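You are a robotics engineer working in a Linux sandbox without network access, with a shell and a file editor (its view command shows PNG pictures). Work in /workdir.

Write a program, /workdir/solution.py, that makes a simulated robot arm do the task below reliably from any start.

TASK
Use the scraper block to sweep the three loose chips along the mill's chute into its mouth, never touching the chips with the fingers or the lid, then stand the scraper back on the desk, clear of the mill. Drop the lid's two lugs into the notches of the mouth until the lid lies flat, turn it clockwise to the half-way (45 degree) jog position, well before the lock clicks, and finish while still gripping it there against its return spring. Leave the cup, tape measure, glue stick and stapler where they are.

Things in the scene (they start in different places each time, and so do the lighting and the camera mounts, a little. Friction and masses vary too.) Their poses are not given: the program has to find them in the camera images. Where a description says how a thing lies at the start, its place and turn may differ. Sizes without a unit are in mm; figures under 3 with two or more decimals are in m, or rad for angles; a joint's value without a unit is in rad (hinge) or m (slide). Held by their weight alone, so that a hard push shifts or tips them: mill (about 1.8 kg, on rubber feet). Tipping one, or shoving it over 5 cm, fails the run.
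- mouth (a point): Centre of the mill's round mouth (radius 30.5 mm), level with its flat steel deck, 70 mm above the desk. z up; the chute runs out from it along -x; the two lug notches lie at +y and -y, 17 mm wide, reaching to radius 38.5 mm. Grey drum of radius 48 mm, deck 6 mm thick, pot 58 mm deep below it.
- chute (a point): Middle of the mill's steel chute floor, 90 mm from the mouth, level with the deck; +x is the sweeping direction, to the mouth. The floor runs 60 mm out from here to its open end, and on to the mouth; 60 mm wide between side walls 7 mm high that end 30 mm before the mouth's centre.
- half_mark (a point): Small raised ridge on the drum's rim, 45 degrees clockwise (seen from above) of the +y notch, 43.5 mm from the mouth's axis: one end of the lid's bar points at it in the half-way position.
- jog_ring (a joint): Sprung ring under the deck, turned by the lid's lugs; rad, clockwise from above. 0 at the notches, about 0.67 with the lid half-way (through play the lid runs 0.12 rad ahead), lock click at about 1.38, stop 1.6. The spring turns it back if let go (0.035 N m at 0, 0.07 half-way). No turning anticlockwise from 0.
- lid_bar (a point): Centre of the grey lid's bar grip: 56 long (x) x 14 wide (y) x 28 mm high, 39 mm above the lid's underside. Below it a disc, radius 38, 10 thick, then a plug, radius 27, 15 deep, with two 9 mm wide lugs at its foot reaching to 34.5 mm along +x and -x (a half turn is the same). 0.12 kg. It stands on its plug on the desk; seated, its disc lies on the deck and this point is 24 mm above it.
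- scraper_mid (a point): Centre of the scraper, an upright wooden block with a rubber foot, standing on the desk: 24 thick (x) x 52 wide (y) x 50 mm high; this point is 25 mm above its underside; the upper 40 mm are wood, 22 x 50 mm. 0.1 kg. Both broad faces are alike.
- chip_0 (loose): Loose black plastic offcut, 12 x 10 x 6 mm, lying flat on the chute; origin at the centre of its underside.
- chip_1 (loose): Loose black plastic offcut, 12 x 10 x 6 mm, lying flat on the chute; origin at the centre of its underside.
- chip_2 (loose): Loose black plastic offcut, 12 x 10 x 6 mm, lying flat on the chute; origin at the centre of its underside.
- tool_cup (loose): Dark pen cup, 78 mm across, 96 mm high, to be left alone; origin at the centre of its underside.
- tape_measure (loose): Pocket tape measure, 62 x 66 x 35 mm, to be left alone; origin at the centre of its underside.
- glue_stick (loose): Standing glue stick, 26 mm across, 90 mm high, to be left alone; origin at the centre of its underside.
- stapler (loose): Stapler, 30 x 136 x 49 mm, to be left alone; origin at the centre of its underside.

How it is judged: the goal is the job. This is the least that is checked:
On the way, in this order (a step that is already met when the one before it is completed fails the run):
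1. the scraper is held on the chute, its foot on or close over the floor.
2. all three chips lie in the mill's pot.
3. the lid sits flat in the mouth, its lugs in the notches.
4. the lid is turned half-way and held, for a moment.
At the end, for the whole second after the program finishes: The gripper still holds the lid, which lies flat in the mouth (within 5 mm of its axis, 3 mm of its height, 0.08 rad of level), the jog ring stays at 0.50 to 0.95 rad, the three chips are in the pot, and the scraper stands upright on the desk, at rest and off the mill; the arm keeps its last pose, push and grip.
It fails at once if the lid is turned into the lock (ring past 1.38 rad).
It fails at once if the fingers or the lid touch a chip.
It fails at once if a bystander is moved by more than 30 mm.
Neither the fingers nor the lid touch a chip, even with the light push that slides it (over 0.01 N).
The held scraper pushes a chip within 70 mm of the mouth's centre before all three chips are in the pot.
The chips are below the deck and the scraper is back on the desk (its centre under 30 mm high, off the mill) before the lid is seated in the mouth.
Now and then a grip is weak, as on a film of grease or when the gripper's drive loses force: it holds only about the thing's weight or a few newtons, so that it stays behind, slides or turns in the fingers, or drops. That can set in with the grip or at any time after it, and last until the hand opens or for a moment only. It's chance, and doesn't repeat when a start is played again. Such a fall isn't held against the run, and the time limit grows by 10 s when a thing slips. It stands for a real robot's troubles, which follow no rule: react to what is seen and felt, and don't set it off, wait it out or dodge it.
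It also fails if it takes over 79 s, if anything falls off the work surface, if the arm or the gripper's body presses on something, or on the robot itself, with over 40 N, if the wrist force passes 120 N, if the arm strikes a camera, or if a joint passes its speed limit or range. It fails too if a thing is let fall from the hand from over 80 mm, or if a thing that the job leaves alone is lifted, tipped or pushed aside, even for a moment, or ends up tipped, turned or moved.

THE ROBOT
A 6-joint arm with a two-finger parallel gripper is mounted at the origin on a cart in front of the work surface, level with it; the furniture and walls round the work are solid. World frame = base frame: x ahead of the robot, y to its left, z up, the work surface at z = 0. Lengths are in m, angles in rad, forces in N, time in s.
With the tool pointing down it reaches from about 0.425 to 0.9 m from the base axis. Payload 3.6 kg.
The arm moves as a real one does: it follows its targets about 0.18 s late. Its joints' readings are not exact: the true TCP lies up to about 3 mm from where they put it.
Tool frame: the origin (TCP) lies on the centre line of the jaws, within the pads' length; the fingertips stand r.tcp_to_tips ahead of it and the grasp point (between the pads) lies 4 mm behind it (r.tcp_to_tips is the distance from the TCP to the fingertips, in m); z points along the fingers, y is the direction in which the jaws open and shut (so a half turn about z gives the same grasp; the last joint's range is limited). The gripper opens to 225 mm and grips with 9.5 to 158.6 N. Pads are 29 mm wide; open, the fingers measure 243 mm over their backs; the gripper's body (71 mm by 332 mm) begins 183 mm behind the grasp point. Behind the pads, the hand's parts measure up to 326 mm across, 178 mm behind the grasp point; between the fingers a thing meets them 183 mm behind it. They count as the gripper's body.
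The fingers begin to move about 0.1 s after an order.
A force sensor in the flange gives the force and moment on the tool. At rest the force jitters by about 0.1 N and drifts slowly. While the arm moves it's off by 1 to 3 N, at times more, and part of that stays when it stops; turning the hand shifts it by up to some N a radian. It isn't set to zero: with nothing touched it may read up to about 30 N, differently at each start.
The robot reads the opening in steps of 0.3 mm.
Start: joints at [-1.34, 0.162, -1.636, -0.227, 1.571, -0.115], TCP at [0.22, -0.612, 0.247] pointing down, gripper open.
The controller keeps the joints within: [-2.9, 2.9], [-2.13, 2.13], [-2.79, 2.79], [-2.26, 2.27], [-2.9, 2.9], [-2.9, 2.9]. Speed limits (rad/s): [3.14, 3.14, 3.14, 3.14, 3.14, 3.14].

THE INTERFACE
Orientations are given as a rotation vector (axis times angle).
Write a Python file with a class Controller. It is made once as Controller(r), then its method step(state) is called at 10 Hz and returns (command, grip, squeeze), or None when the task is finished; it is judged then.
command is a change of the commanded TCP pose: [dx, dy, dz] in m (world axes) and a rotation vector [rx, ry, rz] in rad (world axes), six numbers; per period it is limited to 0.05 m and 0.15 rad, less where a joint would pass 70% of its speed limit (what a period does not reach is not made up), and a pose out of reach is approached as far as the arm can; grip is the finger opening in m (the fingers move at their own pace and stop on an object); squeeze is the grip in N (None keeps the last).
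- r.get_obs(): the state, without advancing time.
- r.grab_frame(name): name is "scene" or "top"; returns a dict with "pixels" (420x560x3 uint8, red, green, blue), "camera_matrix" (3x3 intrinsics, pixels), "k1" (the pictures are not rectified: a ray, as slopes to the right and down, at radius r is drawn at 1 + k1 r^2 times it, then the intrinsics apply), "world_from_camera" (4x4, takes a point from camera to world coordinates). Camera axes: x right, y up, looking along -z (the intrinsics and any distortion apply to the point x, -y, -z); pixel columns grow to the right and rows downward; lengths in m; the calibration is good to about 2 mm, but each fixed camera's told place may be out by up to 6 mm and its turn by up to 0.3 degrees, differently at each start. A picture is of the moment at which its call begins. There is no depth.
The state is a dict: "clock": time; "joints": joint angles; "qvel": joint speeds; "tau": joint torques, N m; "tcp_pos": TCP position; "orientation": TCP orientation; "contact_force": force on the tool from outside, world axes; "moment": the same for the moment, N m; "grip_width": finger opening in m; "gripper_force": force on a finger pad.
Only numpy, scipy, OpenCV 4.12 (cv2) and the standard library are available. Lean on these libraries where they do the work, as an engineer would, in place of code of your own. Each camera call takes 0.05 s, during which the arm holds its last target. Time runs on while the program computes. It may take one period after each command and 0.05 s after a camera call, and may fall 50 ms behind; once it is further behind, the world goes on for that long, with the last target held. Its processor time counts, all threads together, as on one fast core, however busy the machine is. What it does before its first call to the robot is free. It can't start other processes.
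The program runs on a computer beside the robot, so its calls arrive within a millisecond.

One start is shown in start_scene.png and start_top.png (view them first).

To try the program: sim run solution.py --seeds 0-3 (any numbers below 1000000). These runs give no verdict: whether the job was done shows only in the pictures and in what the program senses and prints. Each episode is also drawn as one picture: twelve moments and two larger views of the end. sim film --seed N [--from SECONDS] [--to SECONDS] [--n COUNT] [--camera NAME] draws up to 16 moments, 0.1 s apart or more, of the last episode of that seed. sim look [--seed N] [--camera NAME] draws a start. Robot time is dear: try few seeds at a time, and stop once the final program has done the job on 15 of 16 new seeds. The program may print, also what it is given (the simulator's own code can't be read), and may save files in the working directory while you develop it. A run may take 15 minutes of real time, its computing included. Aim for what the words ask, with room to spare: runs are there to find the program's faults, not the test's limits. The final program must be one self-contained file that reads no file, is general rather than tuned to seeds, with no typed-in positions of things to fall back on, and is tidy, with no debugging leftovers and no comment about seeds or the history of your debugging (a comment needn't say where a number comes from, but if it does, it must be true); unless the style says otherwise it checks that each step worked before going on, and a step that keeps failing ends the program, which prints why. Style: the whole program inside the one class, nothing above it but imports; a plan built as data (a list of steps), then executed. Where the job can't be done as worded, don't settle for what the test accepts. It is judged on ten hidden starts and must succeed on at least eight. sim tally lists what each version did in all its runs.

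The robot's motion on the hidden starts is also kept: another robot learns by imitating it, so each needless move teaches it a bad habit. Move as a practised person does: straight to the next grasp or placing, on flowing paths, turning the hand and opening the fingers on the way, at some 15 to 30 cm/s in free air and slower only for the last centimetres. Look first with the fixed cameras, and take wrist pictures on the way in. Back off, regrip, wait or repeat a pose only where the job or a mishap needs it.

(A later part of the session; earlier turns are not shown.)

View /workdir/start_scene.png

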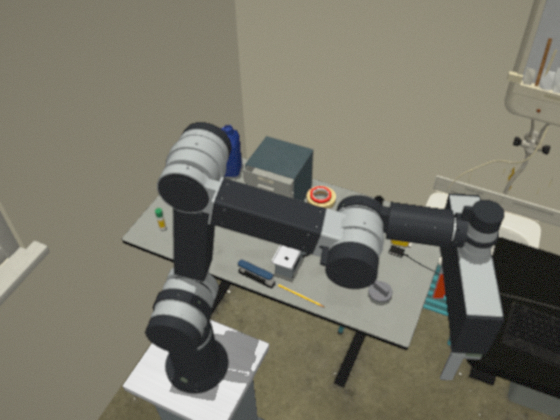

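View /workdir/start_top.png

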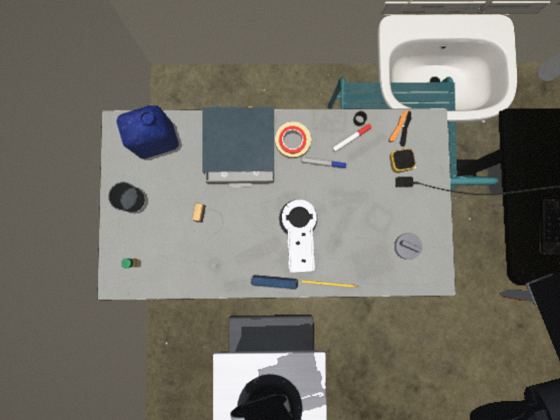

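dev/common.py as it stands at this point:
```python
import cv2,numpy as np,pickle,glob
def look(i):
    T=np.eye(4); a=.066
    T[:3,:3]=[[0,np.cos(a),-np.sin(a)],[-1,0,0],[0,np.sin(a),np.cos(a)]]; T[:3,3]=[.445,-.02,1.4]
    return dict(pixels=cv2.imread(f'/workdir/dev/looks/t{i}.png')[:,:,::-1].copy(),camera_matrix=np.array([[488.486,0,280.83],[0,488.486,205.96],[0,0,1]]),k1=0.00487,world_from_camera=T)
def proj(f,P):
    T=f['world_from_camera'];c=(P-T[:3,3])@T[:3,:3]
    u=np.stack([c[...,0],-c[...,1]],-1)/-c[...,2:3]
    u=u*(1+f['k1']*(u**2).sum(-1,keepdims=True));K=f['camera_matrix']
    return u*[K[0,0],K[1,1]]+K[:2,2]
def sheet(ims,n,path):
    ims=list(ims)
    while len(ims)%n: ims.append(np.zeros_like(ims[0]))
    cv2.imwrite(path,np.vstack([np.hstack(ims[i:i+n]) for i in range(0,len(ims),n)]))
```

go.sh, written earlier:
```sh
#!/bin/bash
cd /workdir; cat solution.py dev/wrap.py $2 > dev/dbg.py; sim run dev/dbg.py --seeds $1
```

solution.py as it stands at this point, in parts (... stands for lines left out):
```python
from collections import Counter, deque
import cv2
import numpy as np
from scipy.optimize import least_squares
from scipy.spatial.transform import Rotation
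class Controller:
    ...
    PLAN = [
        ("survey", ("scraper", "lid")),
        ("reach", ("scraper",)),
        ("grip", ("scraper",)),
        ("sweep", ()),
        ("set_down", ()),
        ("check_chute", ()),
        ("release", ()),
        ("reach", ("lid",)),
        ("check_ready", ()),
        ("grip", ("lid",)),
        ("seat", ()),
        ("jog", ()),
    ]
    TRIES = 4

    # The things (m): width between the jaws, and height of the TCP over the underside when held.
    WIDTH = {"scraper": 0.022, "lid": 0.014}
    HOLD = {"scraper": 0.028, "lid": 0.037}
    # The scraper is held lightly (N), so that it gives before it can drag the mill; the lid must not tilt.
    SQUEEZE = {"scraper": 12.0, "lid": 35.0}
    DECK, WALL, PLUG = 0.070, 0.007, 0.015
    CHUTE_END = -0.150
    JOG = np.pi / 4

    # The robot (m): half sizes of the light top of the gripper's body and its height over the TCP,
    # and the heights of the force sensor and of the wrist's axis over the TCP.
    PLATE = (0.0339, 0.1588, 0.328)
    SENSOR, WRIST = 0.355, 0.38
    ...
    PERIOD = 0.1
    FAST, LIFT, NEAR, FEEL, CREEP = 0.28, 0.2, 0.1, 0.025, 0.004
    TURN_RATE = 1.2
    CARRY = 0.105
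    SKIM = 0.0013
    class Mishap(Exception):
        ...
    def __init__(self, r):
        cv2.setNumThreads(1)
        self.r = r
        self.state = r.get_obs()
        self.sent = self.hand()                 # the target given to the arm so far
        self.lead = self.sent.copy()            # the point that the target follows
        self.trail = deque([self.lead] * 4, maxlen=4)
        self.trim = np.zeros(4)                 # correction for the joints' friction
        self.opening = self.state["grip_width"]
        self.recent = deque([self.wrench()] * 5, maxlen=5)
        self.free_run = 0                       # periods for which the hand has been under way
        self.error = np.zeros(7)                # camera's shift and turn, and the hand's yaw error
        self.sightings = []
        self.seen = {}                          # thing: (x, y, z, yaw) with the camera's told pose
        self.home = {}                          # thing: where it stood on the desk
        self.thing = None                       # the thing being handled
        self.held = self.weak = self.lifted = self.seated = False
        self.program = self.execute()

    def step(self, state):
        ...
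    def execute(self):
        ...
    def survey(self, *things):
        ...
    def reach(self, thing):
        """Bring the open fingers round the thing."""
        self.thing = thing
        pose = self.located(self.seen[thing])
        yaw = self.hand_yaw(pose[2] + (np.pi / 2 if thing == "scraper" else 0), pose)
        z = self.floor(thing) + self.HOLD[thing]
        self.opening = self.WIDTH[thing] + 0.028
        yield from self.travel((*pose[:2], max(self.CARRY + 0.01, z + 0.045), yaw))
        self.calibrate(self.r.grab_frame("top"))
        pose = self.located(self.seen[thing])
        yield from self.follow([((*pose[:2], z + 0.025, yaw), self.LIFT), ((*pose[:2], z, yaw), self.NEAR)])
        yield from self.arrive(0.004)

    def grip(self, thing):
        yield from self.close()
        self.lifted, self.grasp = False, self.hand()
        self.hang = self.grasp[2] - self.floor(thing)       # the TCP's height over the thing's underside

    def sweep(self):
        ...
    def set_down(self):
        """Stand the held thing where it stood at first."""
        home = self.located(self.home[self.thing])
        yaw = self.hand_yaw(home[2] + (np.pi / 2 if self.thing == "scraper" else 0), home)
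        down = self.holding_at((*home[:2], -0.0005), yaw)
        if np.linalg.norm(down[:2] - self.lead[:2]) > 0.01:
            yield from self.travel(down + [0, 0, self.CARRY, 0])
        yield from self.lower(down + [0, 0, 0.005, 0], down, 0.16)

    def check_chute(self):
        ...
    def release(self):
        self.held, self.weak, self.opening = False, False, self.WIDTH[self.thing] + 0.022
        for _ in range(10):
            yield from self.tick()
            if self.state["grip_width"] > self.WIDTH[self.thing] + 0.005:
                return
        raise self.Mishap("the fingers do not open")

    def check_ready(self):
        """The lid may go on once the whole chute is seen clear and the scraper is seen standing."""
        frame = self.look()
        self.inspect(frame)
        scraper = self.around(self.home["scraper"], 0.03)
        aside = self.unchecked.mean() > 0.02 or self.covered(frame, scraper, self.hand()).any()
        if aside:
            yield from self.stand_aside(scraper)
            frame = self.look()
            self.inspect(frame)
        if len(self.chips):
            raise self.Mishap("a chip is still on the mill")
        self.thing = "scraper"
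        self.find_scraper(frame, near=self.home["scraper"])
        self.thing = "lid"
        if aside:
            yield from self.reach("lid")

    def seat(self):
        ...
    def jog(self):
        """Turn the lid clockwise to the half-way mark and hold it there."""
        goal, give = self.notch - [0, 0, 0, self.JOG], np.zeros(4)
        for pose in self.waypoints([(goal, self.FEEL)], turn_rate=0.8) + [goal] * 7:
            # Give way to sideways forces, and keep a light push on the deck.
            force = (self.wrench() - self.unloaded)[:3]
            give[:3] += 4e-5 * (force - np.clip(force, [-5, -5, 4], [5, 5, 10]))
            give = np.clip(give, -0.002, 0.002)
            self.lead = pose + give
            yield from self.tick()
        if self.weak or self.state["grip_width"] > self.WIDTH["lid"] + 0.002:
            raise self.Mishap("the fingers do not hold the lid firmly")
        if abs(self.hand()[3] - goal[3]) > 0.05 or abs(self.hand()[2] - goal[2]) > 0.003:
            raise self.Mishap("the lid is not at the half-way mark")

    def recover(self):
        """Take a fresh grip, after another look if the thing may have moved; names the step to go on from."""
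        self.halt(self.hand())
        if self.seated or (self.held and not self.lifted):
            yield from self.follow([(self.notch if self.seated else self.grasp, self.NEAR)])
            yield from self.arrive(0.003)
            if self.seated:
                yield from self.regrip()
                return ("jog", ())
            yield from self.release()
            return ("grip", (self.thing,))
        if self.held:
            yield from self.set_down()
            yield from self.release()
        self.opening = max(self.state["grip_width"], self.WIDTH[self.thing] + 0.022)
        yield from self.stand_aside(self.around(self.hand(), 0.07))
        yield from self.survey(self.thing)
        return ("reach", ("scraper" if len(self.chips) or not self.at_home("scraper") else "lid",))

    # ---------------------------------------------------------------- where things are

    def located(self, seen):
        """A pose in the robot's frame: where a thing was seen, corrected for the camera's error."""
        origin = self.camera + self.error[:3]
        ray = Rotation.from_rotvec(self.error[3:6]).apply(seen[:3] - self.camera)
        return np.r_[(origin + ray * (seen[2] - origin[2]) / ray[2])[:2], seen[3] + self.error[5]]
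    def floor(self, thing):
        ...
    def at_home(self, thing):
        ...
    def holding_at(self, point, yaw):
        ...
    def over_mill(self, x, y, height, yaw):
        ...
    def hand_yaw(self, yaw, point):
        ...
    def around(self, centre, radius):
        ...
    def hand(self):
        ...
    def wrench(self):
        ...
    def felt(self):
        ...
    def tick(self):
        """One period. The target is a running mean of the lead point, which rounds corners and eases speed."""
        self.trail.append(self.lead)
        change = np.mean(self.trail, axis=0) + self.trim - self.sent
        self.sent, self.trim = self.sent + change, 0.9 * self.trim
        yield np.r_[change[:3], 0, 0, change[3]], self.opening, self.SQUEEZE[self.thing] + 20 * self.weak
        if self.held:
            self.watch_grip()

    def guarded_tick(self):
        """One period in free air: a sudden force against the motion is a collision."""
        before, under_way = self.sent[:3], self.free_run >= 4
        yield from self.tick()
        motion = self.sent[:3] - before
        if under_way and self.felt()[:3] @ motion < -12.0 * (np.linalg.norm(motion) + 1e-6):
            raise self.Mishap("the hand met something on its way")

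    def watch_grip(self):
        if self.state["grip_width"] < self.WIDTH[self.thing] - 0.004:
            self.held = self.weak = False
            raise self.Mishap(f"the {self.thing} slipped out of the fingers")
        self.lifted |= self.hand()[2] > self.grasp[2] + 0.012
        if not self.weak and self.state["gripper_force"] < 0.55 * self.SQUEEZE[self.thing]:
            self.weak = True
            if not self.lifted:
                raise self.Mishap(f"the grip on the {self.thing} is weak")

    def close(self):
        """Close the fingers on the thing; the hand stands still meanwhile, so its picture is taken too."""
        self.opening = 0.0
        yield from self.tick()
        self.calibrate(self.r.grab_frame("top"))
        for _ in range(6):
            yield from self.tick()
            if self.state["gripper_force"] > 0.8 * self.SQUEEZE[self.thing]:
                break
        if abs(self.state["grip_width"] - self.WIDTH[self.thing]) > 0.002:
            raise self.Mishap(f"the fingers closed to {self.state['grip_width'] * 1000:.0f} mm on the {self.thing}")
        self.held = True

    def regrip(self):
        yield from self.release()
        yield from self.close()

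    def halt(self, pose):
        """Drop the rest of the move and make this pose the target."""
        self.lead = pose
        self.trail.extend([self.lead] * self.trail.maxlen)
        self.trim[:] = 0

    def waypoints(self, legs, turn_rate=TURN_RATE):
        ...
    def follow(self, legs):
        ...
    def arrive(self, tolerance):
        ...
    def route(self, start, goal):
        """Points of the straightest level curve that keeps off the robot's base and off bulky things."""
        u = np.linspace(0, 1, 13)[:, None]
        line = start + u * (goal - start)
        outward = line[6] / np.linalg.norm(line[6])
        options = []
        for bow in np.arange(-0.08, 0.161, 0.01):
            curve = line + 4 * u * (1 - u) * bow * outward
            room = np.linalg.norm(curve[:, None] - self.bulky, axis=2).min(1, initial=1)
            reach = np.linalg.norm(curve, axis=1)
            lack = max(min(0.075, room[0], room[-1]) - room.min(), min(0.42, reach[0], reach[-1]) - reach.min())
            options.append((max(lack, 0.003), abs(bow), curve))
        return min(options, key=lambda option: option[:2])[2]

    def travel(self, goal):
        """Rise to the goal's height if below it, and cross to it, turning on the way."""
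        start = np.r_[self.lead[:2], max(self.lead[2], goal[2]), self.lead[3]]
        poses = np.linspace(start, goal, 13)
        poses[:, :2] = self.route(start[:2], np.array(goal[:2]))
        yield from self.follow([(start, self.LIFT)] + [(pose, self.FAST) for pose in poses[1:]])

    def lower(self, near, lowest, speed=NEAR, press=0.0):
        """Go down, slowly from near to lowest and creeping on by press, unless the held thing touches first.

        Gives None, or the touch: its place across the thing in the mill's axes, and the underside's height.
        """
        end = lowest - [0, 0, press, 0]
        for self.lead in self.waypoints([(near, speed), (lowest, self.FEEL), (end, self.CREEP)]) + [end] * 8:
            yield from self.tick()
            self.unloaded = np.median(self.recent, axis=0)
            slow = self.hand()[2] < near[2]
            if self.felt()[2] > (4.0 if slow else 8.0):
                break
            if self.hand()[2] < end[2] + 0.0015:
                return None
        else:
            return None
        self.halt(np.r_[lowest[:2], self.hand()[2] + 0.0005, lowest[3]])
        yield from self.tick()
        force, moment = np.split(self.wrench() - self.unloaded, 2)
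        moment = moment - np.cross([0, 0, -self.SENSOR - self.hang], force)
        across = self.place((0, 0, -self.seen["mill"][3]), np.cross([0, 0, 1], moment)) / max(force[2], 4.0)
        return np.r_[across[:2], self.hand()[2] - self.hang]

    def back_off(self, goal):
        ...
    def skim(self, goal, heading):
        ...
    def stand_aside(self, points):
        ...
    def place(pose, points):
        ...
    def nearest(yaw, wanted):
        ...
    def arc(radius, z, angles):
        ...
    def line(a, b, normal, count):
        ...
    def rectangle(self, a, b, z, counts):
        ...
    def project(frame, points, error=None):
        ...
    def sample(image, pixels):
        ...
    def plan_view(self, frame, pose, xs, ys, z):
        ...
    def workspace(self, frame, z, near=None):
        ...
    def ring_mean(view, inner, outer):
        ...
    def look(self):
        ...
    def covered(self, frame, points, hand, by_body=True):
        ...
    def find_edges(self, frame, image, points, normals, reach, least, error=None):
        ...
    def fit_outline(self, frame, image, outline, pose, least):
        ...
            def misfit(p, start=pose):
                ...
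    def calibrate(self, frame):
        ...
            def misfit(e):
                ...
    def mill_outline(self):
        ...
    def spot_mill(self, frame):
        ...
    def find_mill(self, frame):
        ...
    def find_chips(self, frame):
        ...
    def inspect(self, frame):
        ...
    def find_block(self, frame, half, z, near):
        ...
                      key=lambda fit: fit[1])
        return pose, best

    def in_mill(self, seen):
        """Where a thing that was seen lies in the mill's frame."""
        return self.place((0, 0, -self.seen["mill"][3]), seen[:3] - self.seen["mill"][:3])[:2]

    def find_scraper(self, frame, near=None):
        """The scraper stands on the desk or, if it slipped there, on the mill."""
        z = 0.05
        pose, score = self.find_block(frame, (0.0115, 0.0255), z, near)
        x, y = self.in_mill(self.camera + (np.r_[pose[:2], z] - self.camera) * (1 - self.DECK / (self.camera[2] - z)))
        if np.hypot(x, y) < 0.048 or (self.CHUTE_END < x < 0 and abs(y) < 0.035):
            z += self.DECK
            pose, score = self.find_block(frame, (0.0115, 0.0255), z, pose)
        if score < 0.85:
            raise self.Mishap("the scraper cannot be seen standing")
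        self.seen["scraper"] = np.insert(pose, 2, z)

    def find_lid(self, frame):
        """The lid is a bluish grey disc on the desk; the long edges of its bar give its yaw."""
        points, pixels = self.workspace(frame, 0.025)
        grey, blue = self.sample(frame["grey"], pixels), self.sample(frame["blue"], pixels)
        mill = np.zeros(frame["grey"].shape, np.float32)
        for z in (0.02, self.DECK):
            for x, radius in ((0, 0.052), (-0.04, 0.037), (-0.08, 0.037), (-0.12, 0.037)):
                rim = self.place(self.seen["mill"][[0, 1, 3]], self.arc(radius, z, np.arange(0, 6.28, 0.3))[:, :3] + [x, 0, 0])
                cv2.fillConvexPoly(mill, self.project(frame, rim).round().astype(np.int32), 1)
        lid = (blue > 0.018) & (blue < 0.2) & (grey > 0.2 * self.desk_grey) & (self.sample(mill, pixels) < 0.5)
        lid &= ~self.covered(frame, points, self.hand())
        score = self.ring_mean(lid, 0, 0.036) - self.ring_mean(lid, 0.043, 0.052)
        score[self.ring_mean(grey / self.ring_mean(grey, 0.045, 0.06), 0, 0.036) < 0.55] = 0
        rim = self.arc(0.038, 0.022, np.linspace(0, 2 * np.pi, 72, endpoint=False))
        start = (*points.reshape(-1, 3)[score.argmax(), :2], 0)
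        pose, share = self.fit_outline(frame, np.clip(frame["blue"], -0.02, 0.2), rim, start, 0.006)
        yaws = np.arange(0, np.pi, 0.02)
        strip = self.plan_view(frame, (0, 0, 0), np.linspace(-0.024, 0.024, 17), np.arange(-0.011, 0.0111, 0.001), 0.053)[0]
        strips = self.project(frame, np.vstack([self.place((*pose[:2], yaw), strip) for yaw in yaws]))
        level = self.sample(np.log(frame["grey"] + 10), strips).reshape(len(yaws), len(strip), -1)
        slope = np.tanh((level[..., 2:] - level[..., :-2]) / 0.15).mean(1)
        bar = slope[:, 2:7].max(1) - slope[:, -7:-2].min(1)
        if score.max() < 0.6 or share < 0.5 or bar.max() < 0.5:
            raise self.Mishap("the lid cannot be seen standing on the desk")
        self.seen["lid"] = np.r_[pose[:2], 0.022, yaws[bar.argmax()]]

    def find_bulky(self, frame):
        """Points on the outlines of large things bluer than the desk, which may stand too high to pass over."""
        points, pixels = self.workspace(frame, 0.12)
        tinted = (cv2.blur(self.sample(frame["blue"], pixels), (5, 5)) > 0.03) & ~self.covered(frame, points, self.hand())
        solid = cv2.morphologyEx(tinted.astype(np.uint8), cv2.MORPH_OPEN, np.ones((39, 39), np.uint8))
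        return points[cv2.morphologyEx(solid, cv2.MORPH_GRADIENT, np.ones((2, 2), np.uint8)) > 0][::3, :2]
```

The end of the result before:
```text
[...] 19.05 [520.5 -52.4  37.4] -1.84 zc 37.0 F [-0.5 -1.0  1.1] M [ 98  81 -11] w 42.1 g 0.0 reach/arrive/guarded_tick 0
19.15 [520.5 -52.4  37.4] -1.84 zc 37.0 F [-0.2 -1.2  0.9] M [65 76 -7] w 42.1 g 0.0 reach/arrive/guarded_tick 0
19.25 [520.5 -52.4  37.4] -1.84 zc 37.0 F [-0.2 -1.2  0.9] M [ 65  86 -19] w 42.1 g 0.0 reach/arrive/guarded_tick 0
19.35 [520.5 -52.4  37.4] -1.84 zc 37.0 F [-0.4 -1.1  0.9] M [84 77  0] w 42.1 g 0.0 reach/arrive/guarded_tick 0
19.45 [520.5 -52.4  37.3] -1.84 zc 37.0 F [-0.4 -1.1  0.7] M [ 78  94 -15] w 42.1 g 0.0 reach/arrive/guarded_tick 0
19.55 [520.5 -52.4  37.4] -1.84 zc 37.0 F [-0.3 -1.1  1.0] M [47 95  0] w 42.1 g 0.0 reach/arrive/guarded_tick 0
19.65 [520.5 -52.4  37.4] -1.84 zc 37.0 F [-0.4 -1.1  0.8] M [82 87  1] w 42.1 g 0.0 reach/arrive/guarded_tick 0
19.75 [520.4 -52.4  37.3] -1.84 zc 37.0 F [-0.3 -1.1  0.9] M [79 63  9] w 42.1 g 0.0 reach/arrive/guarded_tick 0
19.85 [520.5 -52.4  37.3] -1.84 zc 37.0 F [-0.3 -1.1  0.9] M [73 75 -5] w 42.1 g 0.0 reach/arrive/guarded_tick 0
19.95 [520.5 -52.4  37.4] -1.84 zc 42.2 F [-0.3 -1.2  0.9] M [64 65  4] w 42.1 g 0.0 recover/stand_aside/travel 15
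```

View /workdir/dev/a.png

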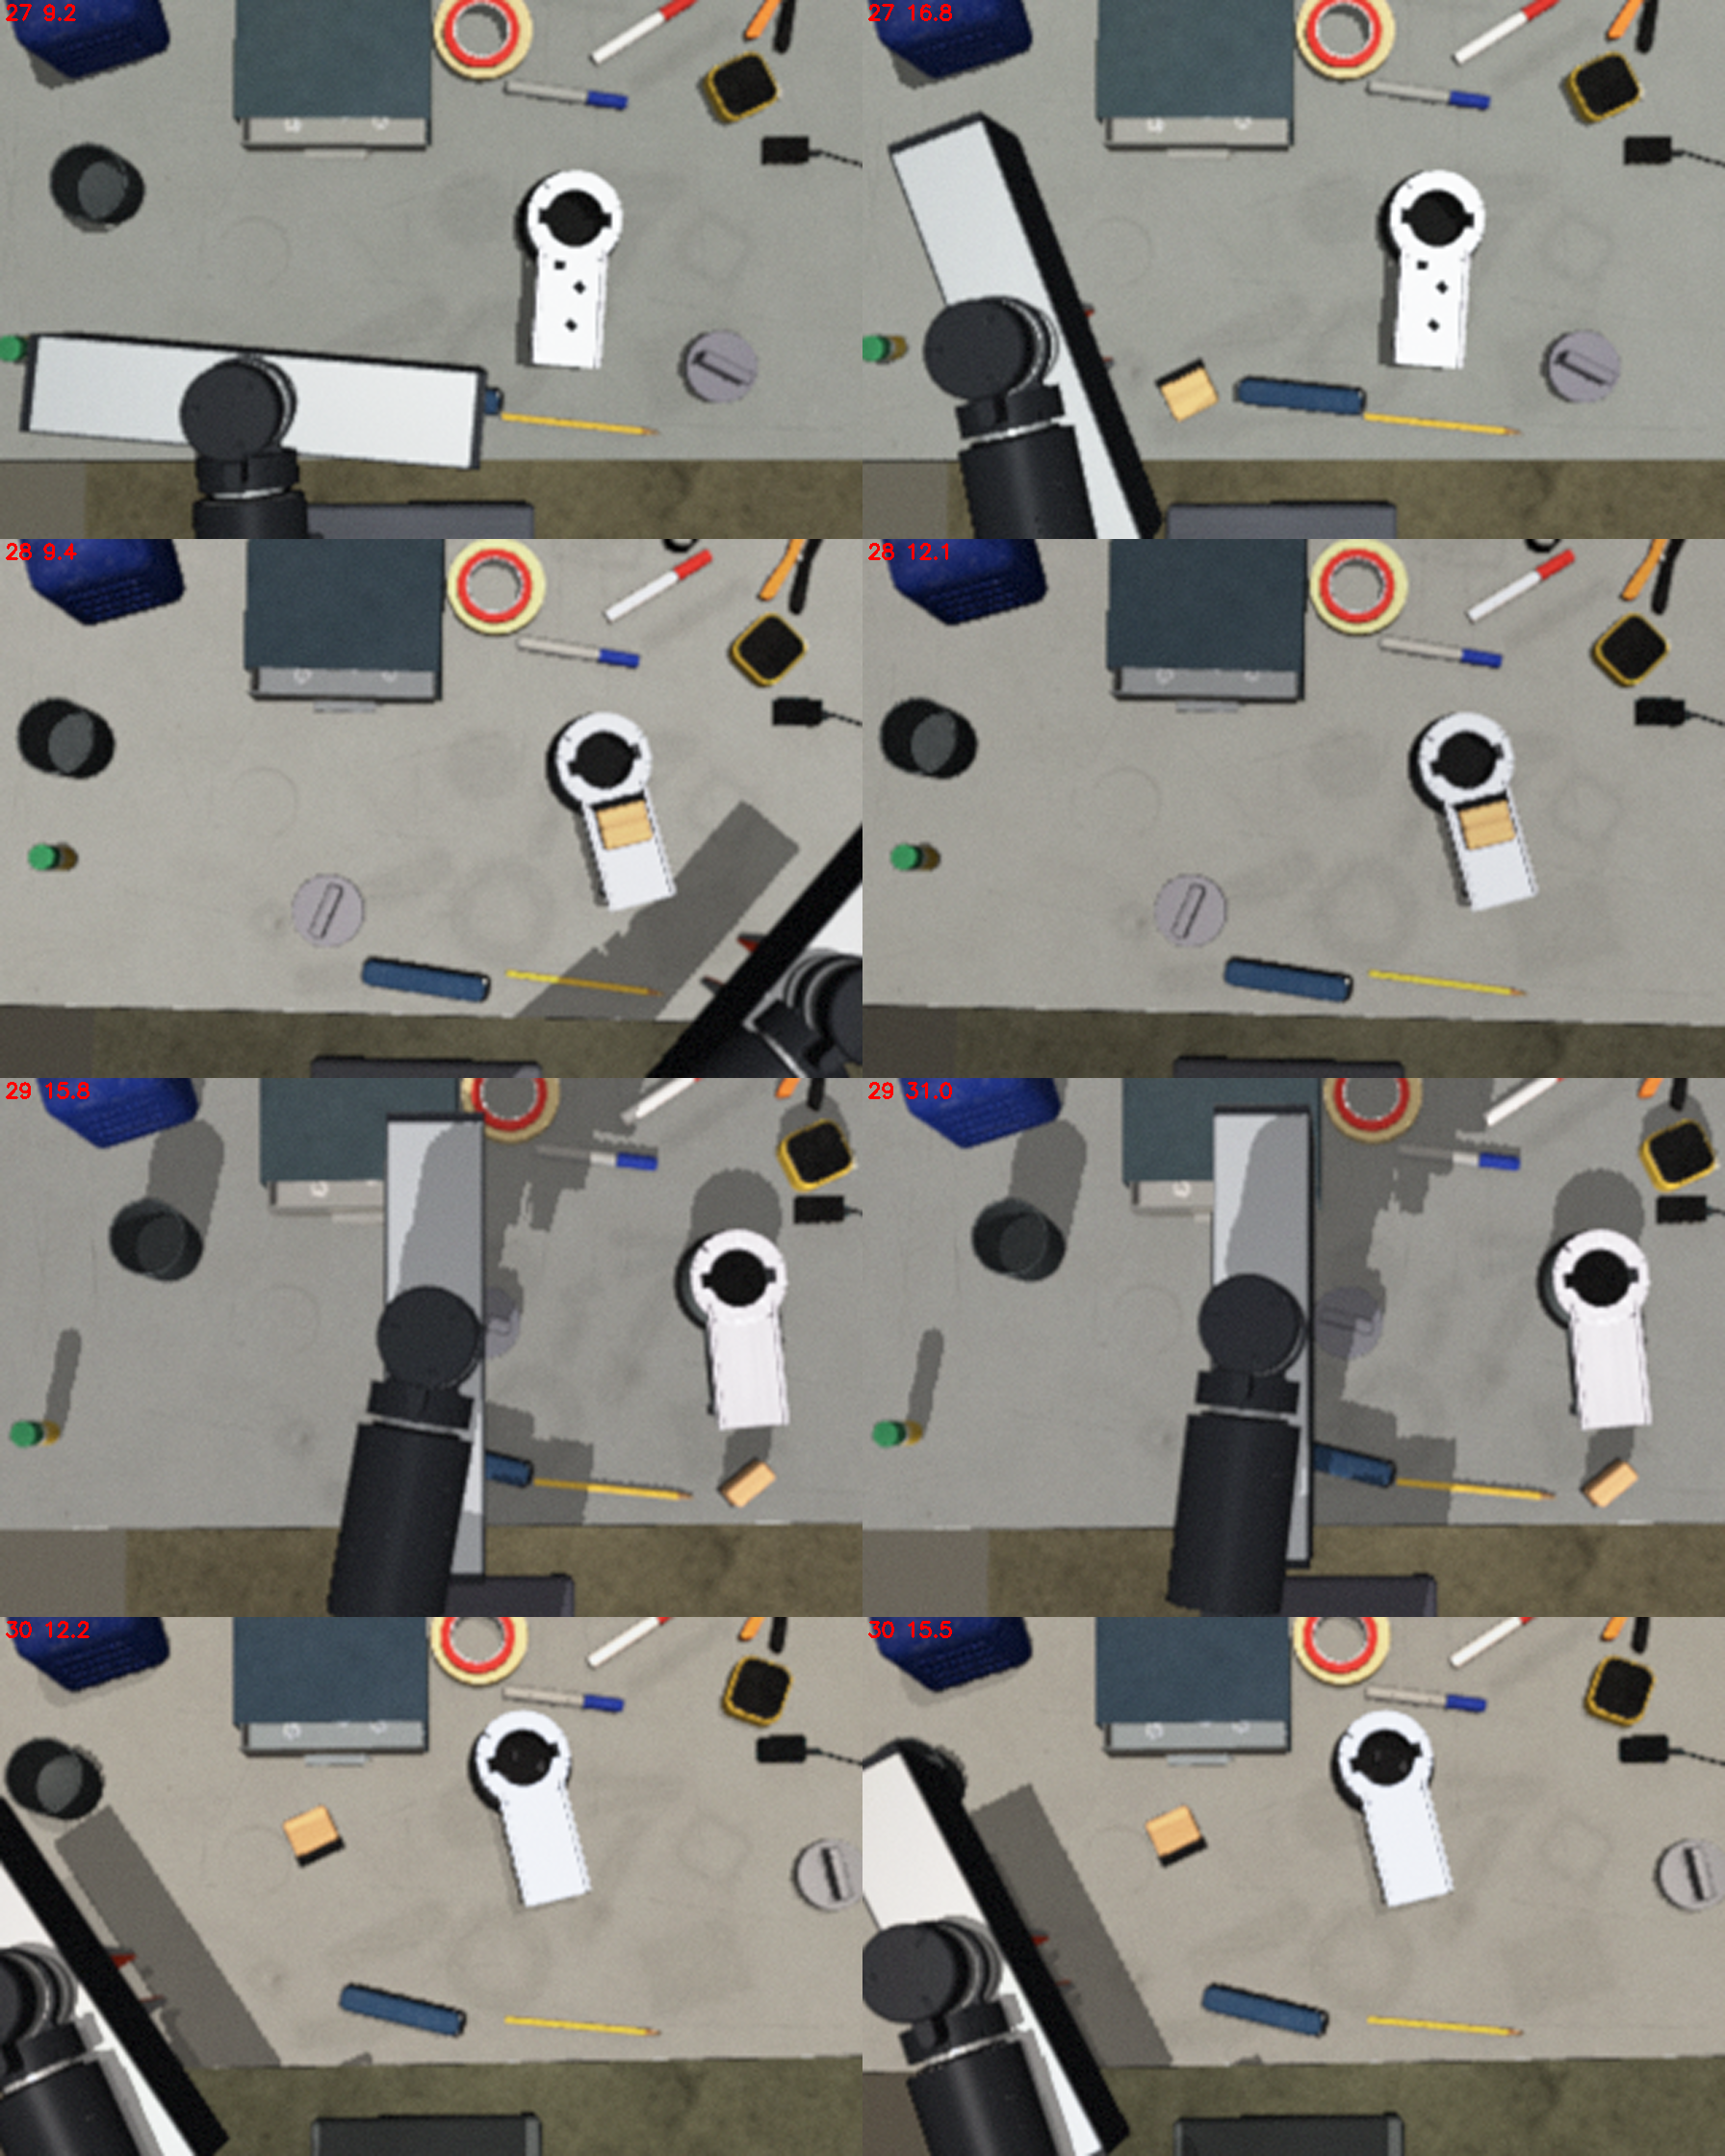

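```bash
cd /workdir/dev; cat > tri.py <<'E'
from common import *
fr,log=pickle.load(open('s0.pkl','rb'))
t=fr[0][2];s=fr[3][2];s2=fr[11][2]
z=lambda f,x,y:cv2.resize(f['pixels'][y:y+110,x:x+190,::-1],None,fx=5,fy=5,interpolation=2)
cv2.imwrite('a.png',np.vstack([np.hstack([z(t,100,80),z(s,170,100)]),np.hstack([z(fr[10][2],60,0),z(s2,170,100)])]))
E
python3 tri.py
```

View /workdir/dev/a.png

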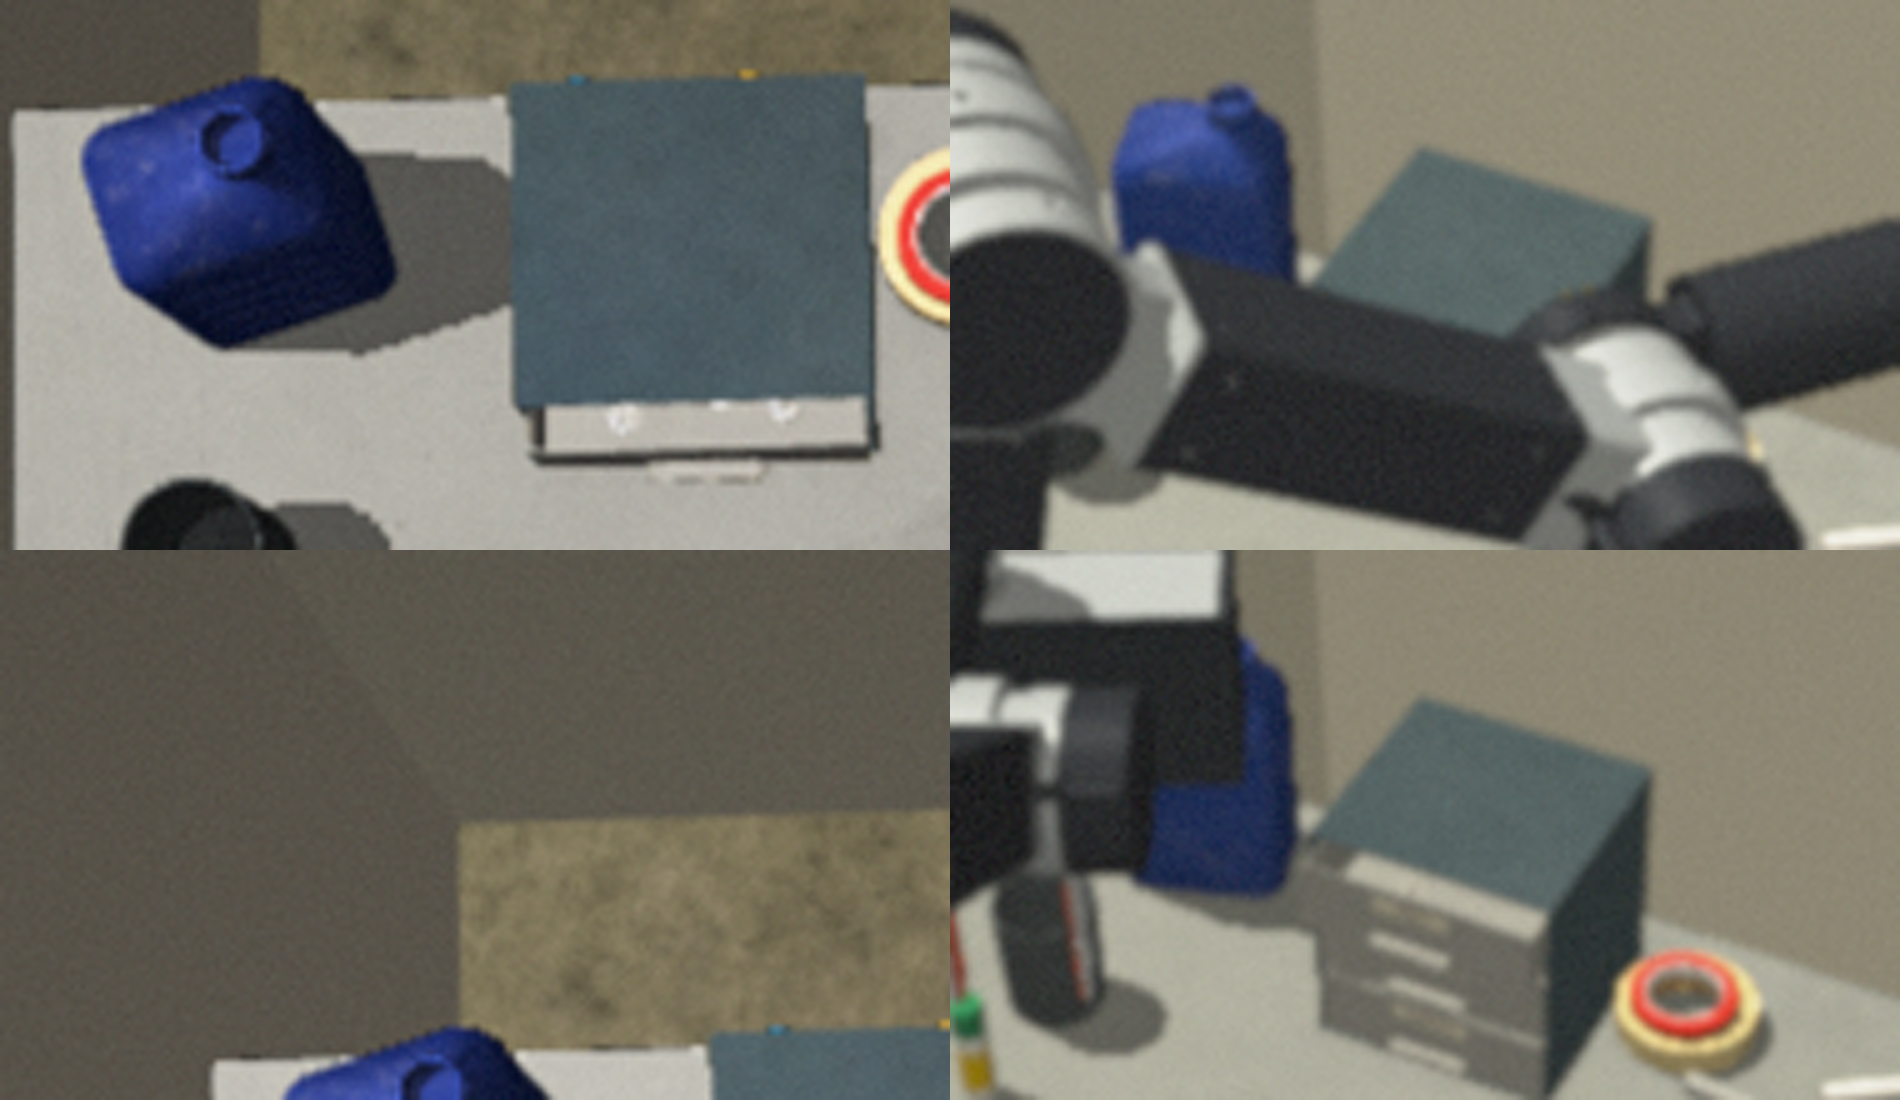

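```bash
cd /workdir/dev; cat >> tri.py <<'E'
from scipy.optimize import least_squares
def tri(a,b):
    a=np.array(a)/5+[100,80]-.4;b=(np.array(b)-[950,0])/5+[170,100]-.4
    r=least_squares(lambda p:np.r_[proj(t,p)-a,proj(s,p)-b],[.7,.1,.1]);return r.x.round(3),abs(r.fun).max().round(1)
print('cab far left',tri((510,85),(1423,148)),'far right',tri((864,76),(1650,218)),'near right',tri((866,397),(1553,358)))
print('drawer right',tri((872,448),(1537,392)),'cap',tri((232,143),(1232,102)))
for uv,z in(((460/5+60,272/5),-.75),((275/5+60,8/5),None)):print(uv)
# wall: floor line and the desk's left edge
f=fr[10][2]
def back(uv,z): return least_squares(lambda p:proj(f,np.r_[p,z])-uv,[.5,0]).x.round(3)
print([back((152,54),z) for z in(-.7,-.75,-.8)],back((103,102),0))
E
python3 tri.py
```

```text
cab far left (array([0.814, 0.168, 0.186]), np.float64(1.5)) far right (array([ 0.812, -0.015,  0.189]), np.float64(1.9)) near right (array([ 0.645, -0.013,  0.191]), np.float64(0.6))
drawer right (array([ 0.62 , -0.015,  0.182]), np.float64(0.9)) cap (array([0.783, 0.308, 0.202]), np.float64(1.7))
(152.0, 54.4)
(115.0, 1.6)
[array([1.291, 0.527]), array([1.311, 0.541]), array([1.331, 0.554])] [0.865 0.49 ]
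```

```bash
cd /workdir; python3 - <<'E'
s=open('solution.py').read()
def rep(a,b):
    global s
    assert s.count(a)==1,a
    s=s.replace(a,b)
def between(a,b,new):
    global s
    i=s.index(a);j=s.index(b,i);s=s[:i]+new+s[j:]
rep('WIDTH = {"scraper": 0.022, "lid": 0.014}','WIDTH = {"scraper": 0.022, "lid": 0.014, "fallen scraper": 0.050}')
rep('HOLD = {"scraper": 0.028, "lid": 0.037}','HOLD = {"scraper": 0.028, "lid": 0.037, "fallen scraper": 0.019}')
rep('SQUEEZE = {"scraper": 12.0, "lid": 35.0}','SQUEEZE = {"scraper": 12.0, "lid": 35.0, "fallen scraper": 25.0}')
rep("        self.trim = np.zeros(4) ","        self.lean = self.sent_lean = 0.0        # the hand's tilt about the jaws' axis\n        self.trim = np.zeros(4) ")
rep("self.held = self.weak = self.lifted = self.seated = False","self.held = self.weak = self.lifted = self.seated = self.fallen = False")
rep("        self.lifted, self.grasp = False, self.hand()\n","        self.held, self.lifted, self.grasp = True, False, self.hand()\n")
rep('''on the {self.thing}")
        self.held = True
''','''on the {self.thing}")
''')
rep('''        yield from self.close()

    def halt''','''        yield from self.close()
        self.held = True

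    def halt''')
rep('''        yield from self.tick()
        self.calibrate(self.r.grab_frame("top"))
''','''        yield from self.tick()
        if not self.lean:
            self.calibrate(self.r.grab_frame("top"))
''')
rep('''        yield from self.lower(down + [0, 0, 0.005, 0], down, 0.16)
''','''        yield from self.lower(down + [0, 0, 0.005, 0], down, 0.16)
        self.seen[self.thing], self.grasp = self.home[self.thing], self.hand()
''')
rep('''        self.find_scraper(frame, near=self.home["scraper"])
''','''        self.find_scraper(frame, near=self.home["scraper"])
        if self.fallen:
            raise self.Mishap("the scraper has fallen over")
''')
rep('''            if not self.lifted:
                raise''','''            if not self.lifted:
                self.halt(self.grasp)
                raise''')
rep('''        self.lifted |= self''','''        if self.state["gripper_force"] > 0.5:
            self.last_felt = self.hand()
        self.lifted |= self''')
rep('''        self.thing = thing
        pose = self.located(self.seen[thing])
''','''        self.thing, self.last_felt = thing, self.seen[thing]
        pose = self.located(self.seen[thing])
''')
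between("    def recover(self","    # ---------------------------------------------------------------- where",'''    # ---------------------------------------------------------------- recovery

    def recover(self):
        """Take a fresh grip, after another look if the thing may have moved; names the step to go on from."""
        if self.seated or (self.held and not self.lifted):
            yield from self.follow([(self.notch if self.seated else self.grasp, self.NEAR)])
            yield from self.arrive(0.003)
            if self.seated:
                yield from self.regrip()
                return ("jog", ())
            yield from self.release()
            return ("grip", (self.thing,))
        if self.held:
            yield from self.set_down()
            yield from self.release()
        yield from self.look_again()
        if self.fallen:
            yield from self.stand_up()
            yield from self.look_again()
        if self.fallen:
            raise self.Mishap("the scraper is still lying down")
        return ("reach", ("scraper" if len(self.chips) or not self.at_home("scraper") else "lid",))

    def look_again(self):
        """Stand aside from where the thing was last felt and find it; failing that, clear more of the view."""
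        self.opening = max(self.state["grip_width"], self.WIDTH[self.thing] + 0.022)
        if self.lean:
            yield from self.tilt(self.CARRY, 0.0)
        self.thing = "lid" if self.thing == "lid" else "scraper"
        yield from self.stand_aside(self.around(self.last_felt, 0.09))
        try:
            yield from self.survey(self.thing)
        except self.Mishap:
            yield from self.stand_aside(self.around(self.last_felt, 0.25))
            yield from self.survey(self.thing)

    def stand_up(self):
        """Lay the fallen scraper on clear desk, take it again with the hand leaning, and lean the other way."""
        pose, spot = self.located(self.seen["scraper"]), self.clear_spot()
        self.thing, self.last_felt = "fallen scraper", pose
        self.opening, z = self.WIDTH[self.thing] + 0.024, self.HOLD[self.thing]
        yaw = self.hand_yaw(pose[2], pose)
        lean = np.pi / 4 * np.sign(np.cos(yaw - pose[2]))
        yield from self.travel((*pose[:2], self.CARRY + z, yaw))
        yield from self.go_down(self.floor("scraper") + z)
        yield from self.close()
        yield from self.travel((*spot, self.CARRY + z, self.hand_yaw(np.pi / 2, spot)))
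        self.last_felt = spot
        yield from self.go_down(z)
        yield from self.release()
        yield from self.tilt(0.045, lean)
        yield from self.go_down(z + 0.001)
        yield from self.close()
        yield from self.tilt(0.06, -lean)
        yield from self.go_down(0.0305)
        yield from self.release()

    def clear_spot(self):
        """The emptiest place on the desk where the leaning hand stays clear of the base and of bulky things."""
        points, pixels = self.workspace(self.frame, 0.02)
        blue, grey = (cv2.blur(self.sample(self.frame[name], pixels), (3, 3)) for name in ("blue", "grey"))
        x, y = points[..., 0], points[..., 1]
        desk = (np.abs(blue) < 0.025) & (np.abs(grey / self.desk_grey - 0.8) < 0.45)
        desk |= np.hypot(x - self.home["scraper"][0], y - self.home["scraper"][1]) < 0.04
        allowed = (np.hypot(x, y) > 0.43) & (np.abs(np.arctan2(y, x) + 0.15) < 0.65)
        for bulky_x, bulky_y in self.bulky:
            allowed &= (bulky_x - x > 0.2) | (np.abs(bulky_y - y) > 0.3)
        room = cv2.distanceTransform(desk.astype(np.uint8), cv2.DIST_L2, 5) * allowed
        return points.reshape(-1, 3)[room.argmax(), :2]

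''')
rep('''        change = np.mean(self.trail, axis=0) + self.trim - self.sent
        self.sent, self.trim = self.sent + change, 0.9 * self.trim
        yield np.r_[change[:3], 0, 0, change[3]], self''','''        change = np.mean(self.trail, axis=0) + self.trim - self.sent
        change /= max(1.0, np.linalg.norm(change[:3]) / 0.032, abs(change[3]) / 0.14)      # within what the arm accepts
        turn = Rotation.from_euler("ZYY", [change[3], 0, 0]) if False else None
        yield np.r_[change[:3], 0, 0, change[3]], self''')
between('''        turn = Rotation.from_euler("ZYY"''',''', self.opening, self.SQUEEZE[self.thing] + 20''','''        old, new = Rotation.from_euler("yz", [(self.sent_lean, self.sent[3]), (self.lean, self.sent[3] + change[3])])
        self.sent, self.sent_lean, self.trim = self.sent + change, self.lean, 0.9 * self.trim
        yield np.r_[change[:3], (new * old.inv()).as_rotvec()]''')
rep('''            raise self.Mishap("the hand met''','''            self.halt(self.hand())
            raise self.Mishap("the hand met''')
rep('''        self.trim[:] = 0
''','''        self.trim[:], self.free_run = 0, 0
''')
rep('''        """Rise to the goal's height if below it, and cross to it, turning on the way."""
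        start = np.r_[self.lead[:2], max(self.lead[2], goal[2]), self.lead[3]]
''','''        """Rise to the goal's height if below it, and cross to it, turning on the way.

        From the mill it rises further, so that a thing left behind there is not dragged over.
        """
        rise = 0.065 if self.held and self.lead[2] - self.hang < self.DECK + 0.02 else 0
        start = np.r_[self.lead[:2], max(self.lead[2] + rise, goal[2]), self.lead[3]]
''')
rep('''    def lower(self''','''    def go_down(self, z):
        goal = np.r_[self.lead[:2], z, self.lead[3]]
        yield from self.follow([(goal + [0, 0, 0.015, 0], self.NEAR), (goal, 2 * self.FEEL)])
        yield from self.arrive(0.002)

    def tilt(self, z, lean):
        """Rise to a height, then tilt the hand about the TCP."""
        yield from self.follow([((*self.lead[:2], z, self.lead[3]), self.NEAR)])
        yield from self.arrive(0.01)
        start, periods = self.lean, 4 + round(abs(lean - self.lean) / 0.08)
        for u in np.linspace(0, 1, periods)[1:]:
            self.lean = start * (1 - u * u * (3 - 2 * u)) + lean * u * u * (3 - 2 * u)
            yield from self.tick()

    def lower(self''')
between("    def find_scraper","    def find_lid",'''    def find_scraper(self, frame, near=None):
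        """The scraper stands on the desk; after a slip it may be on the mill, or lie on a broad face."""
        shapes = [((0.0115, 0.0255), 0.05)] + ([((0.020, 0.025), 0.023)] if self.thing else [])
        pose, score, half, z = max(((*self.find_block(frame, half, z, near), half, z) for half, z in shapes), key=lambda match: match[1])
        fallen = z < 0.05
        x, y = self.in_mill(self.camera + (np.r_[pose[:2], z] - self.camera) * (1 - self.DECK / (self.camera[2] - z)))
        if np.hypot(x, y) < 0.048 or (self.CHUTE_END < x < 0 and abs(y) < 0.035):
            z += self.DECK
            pose, score = self.find_block(frame, half, z, pose)
        if score < 0.85 or self.covered(frame, self.around(pose, 0.025), self.hand()).any():
            raise self.Mishap("the scraper cannot be found")
        if fallen:      # its yaw then points away from its black foot
            yaws = pose[2] + np.arange(4) * np.pi / 2
            feet = np.array([self.place((*pose[:2], yaw), np.linspace((-0.026, -0.018, z), (-0.026, 0.018, z), 9)) for yaw in yaws])
            pose[2] = yaws[self.sample(frame["grey"], self.project(frame, feet)).mean(1).argmin()]
        self.seen["scraper"], self.fallen = np.insert(pose, 2, z), fallen

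''')
open('solution.py','w').write(s)
E
cat > dev/inj2.py <<'E'

_D = Controller
class Controller(_D):
    # let go once, for a moment, to exercise the recovery
    def step(s, st):
        out = super().step(st)
        tag = s.log[-1]['tag']
        s.n = getattr(s, 'n', 0) + tag.startswith(PHASE)
        if out is not None and tag.startswith(PHASE) and AT <= s.n < AT + LEN:
            return out[0], s.WIDTH[s.thing] + .003, out[2]
        return out
    def stand_up(s):
        print('  stand_up', s.seen['scraper'], s.clear_spot())
        yield from super().stand_up()
E
cat > dev/t.sh <<'E'
(cat /workdir/dev/inj2.py; echo "PHASE='$2';AT=$3;LEN=$4") > /workdir/dev/i.py; /workdir/dev/go.sh $1 dev/i.py | grep -v -e '^  printed' -e '^1 run' -e gap | sed 's/peaks.*: {/{/'
E
bash dev/t.sh 202 sweep/travel 13 2; bash dev/t.sh 200 set_down/travel 1 5; bash dev/t.sh 205 seat/travel 13 2
```

```text
seed 202: stopped at 16.16 s: the arm or the gripper's body pressed on something with over 40 N (gripper body/arm wrist3 on parts_cabinet_c1) (16.16 s, 0.26 s of it while the program computed)
  {'wrist_N': 42.7, 'joint_speed': 0.33}
    log 31
      ODD True 6.5 g 0.0 w 24.7 sweep/travel/follow
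    6.7 s, sweep: the scraper slipped out of the fingers
      ODD False 6.8 g 0.0 w 4.2 recover/look_again/stand_aside
      stand_up [0.3877 0.0752 0.023  4.0073] [0.454 0.171]
seed 202 drawn, picture: /workdir/pics/film_35_202.png
seed 200: ran (29.05 s, 0.2 s of it while the program computed)
  {'wrist_N': 17.48, 'joint_speed': 0.35}
    log 32
      ODD True 7.2 g 0.0 w 24.7 set_down/travel/follow
    7.7 s, set_down: the scraper slipped out of the fingers
      ODD False 7.8 g 0.0 w 4.2 recover/look_again/stand_aside
      inspect chips 0 unchecked 0.00 mill moved [ 0.  -0.1  0.  -1.4]
      inspect chips 0 unchecked 0.00 mill moved [-0.  -0.1  0.  -1.1]
      lower lid 22.7 touch [-10.1 -11.9  54.8] F [-1.  1.  8.]
      ODD True 23.0 g 14.7 w 13.9 jog/jog
      ODD False 23.6 g 55.0 w 13.9 jog/jog
    24.4 s, jog: the fingers do not hold the lid firmly
      jog dMz 0.211 F [-2.8  0.4 -1.1] z 0.0551 w 0.013850000000000001
    Done: the lid is held at the jog position.
seed 200 drawn, picture: /workdir/pics/film_36_200.png
seed 205: ran (24.91 s, 0.31 s of it while the program computed)
  {'wrist_N': 6.01, 'joint_speed': 0.43}
    log 33
      inspect chips 0 unchecked 0.71 mill moved [0. 0. 0. 0.]
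      inspect chips 0 unchecked 0.00 mill moved [ 0.  -0.   0.  -0.5]
      ODD True 14.4 g 0.0 w 16.6 seat/travel/follow
    14.6 s, seat: the lid slipped out of the fingers
      ODD False 14.7 g 0.0 w 1.1 recover/look_again/stand_aside
      inspect chips 0 unchecked 0.00 mill moved [ 0. -0.  0. -1.]
      lower lid 21.9 touch [-21.9  -2.3  55. ] F [-1.  1.  7.]
      jog dMz 0.218 F [-4.   0.3  6.6] z 0.055 w 0.013850000000000001
    Done: the lid is held at the jog position.
seed 205 drawn, picture: /workdir/pics/film_37_205.png
```

```bash
cd /workdir; python3 - <<'E'
s=open('solution.py').read()
def rep(a,b):
    global s
    assert s.count(a)==1,a
    s=s.replace(a,b)
rep("self.workspace(frame, 0.12)","self.workspace(frame, 0.2)")
rep("min(0.075, room[0], room[-1])","min(0.095, room[0], room[-1])")
rep("(bulky_x - x > 0.2)","(bulky_x - x > 0.23)")
rep("(np.hypot(x, y) > 0.43)","(np.hypot(x, y) > 0.42)")
rep('''        if self.weak or self.state["grip_width"] >''','''        if self.pads_slack() or self.state["grip_width"] >''')
rep('''        if not self.weak and self.state["gripper_force"] < 0.55 * self.SQUEEZE[self.thing]:''','''        if not self.weak and self.pads_slack():''')
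rep('''    def watch_grip(self):
''','''    def pads_slack(self):
        return self.state["gripper_force"] < 0.55 * self.SQUEEZE[self.thing]

    def watch_grip(self):
        """Notice a lost or weak grip; one that is weak before the thing has left its place is taken anew."""
''')
open('solution.py','w').write(s)
E
(cd dev; OMP_NUM_THREADS=1 python3 t5.py | tr '|' '\n' | awk '{print $1}' | grep '^0\.\|^9' | sort -n | sed -n '1p;40p;$p')
bash dev/t.sh 202 sweep/travel 13 2; bash dev/t.sh 210 set_down/travel 14 2;  bash dev/t.sh 207 sweep/travel 11 2
```

```text
0.598
0.625
0.649
seed 202: ran (47.32 s, 0.27 s of it while the program computed)
  {'wrist_N': 7.26, 'joint_speed': 0.49}
    log 34
      ODD True 6.5 g 0.0 w 24.7 sweep/travel/follow
    6.7 s, sweep: the scraper slipped out of the fingers
      ODD False 6.8 g 0.0 w 4.2 recover/look_again/stand_aside
      stand_up [0.3876 0.0721 0.023  4.0673] [ 0.52  -0.426]
      inspect chips 0 unchecked 0.00 mill moved [ 0.  -0.   0.   0.6]
      inspect chips 0 unchecked 0.00 mill moved [0.  0.  0.  1.4]
      lower lid 44.3 touch [-12.9  16.5  55.1] F [-1.  0.  7.]
      jog dMz 0.3 F [-0.3 -0.7  7.9] z 0.0551 w 0.013850000000000001
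    Done: the lid is held at the jog position.
seed 202 drawn, picture: /workdir/pics/film_38_202.png
seed 210: ran (44.07 s, 0.52 s of it while the program computed)
  {'wrist_N': 4.21, 'joint_speed': 0.5}
    log 35
      ODD True 11.1 g 0.0 w 24.7 set_down/travel/follow
    11.3 s, set_down: the scraper slipped out of the fingers
      ODD False 11.4 g 0.0 w 4.2 recover/look_again/stand_aside
      stand_up [0.4048 0.0656 0.023  2.7963] [ 0.427 -0.33 ]
    23.1 s, recover: the hand does not get to its place
      stand_up [ 0.4279 -0.336   0.023   1.554 ] [ 0.427 -0.33 ]
    31.1 s, recover: the hand does not get to its place
      stand_up [ 0.4279 -0.3382  0.023   1.5557] [ 0.427 -0.33 ]
    36.9 s, recover: the hand does not get to its place
      stand_up [ 0.4278 -0.3383  0.023   1.5541] [ 0.427 -0.33 ]
    42.8 s, recover: the hand does not get to its place
    Stopped: recover failed 4 times.
seed 210 drawn, picture: /workdir/pics/film_39_210.png
seed 207: ran (26.23 s, 0.18 s of it while the program computed)
  {'wrist_N': 8.76, 'joint_speed': 0.37}
    log 36
      ODD True 4.4 g 0.0 w 24.7 sweep/travel/follow
    4.6 s, sweep: the scraper slipped out of the fingers
      ODD False 4.7 g 0.0 w 4.2 recover/look_again/stand_aside
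      inspect chips 0 unchecked 0.00 mill moved [ 0.  -0.1  0.  -4. ]
      inspect chips 0 unchecked 0.00 mill moved [-0.  -0.   0.  -0.4]
      lower lid 23.2 touch [-11.2  -5.5  55.2] F [-1.  0.  7.]
      jog dMz 0.038 F [-3.1 -1.8  9.7] z 0.0551 w 0.013850000000000001
    Done: the lid is held at the jog position.
seed 207 drawn, picture: /workdir/pics/film_40_207.png
```

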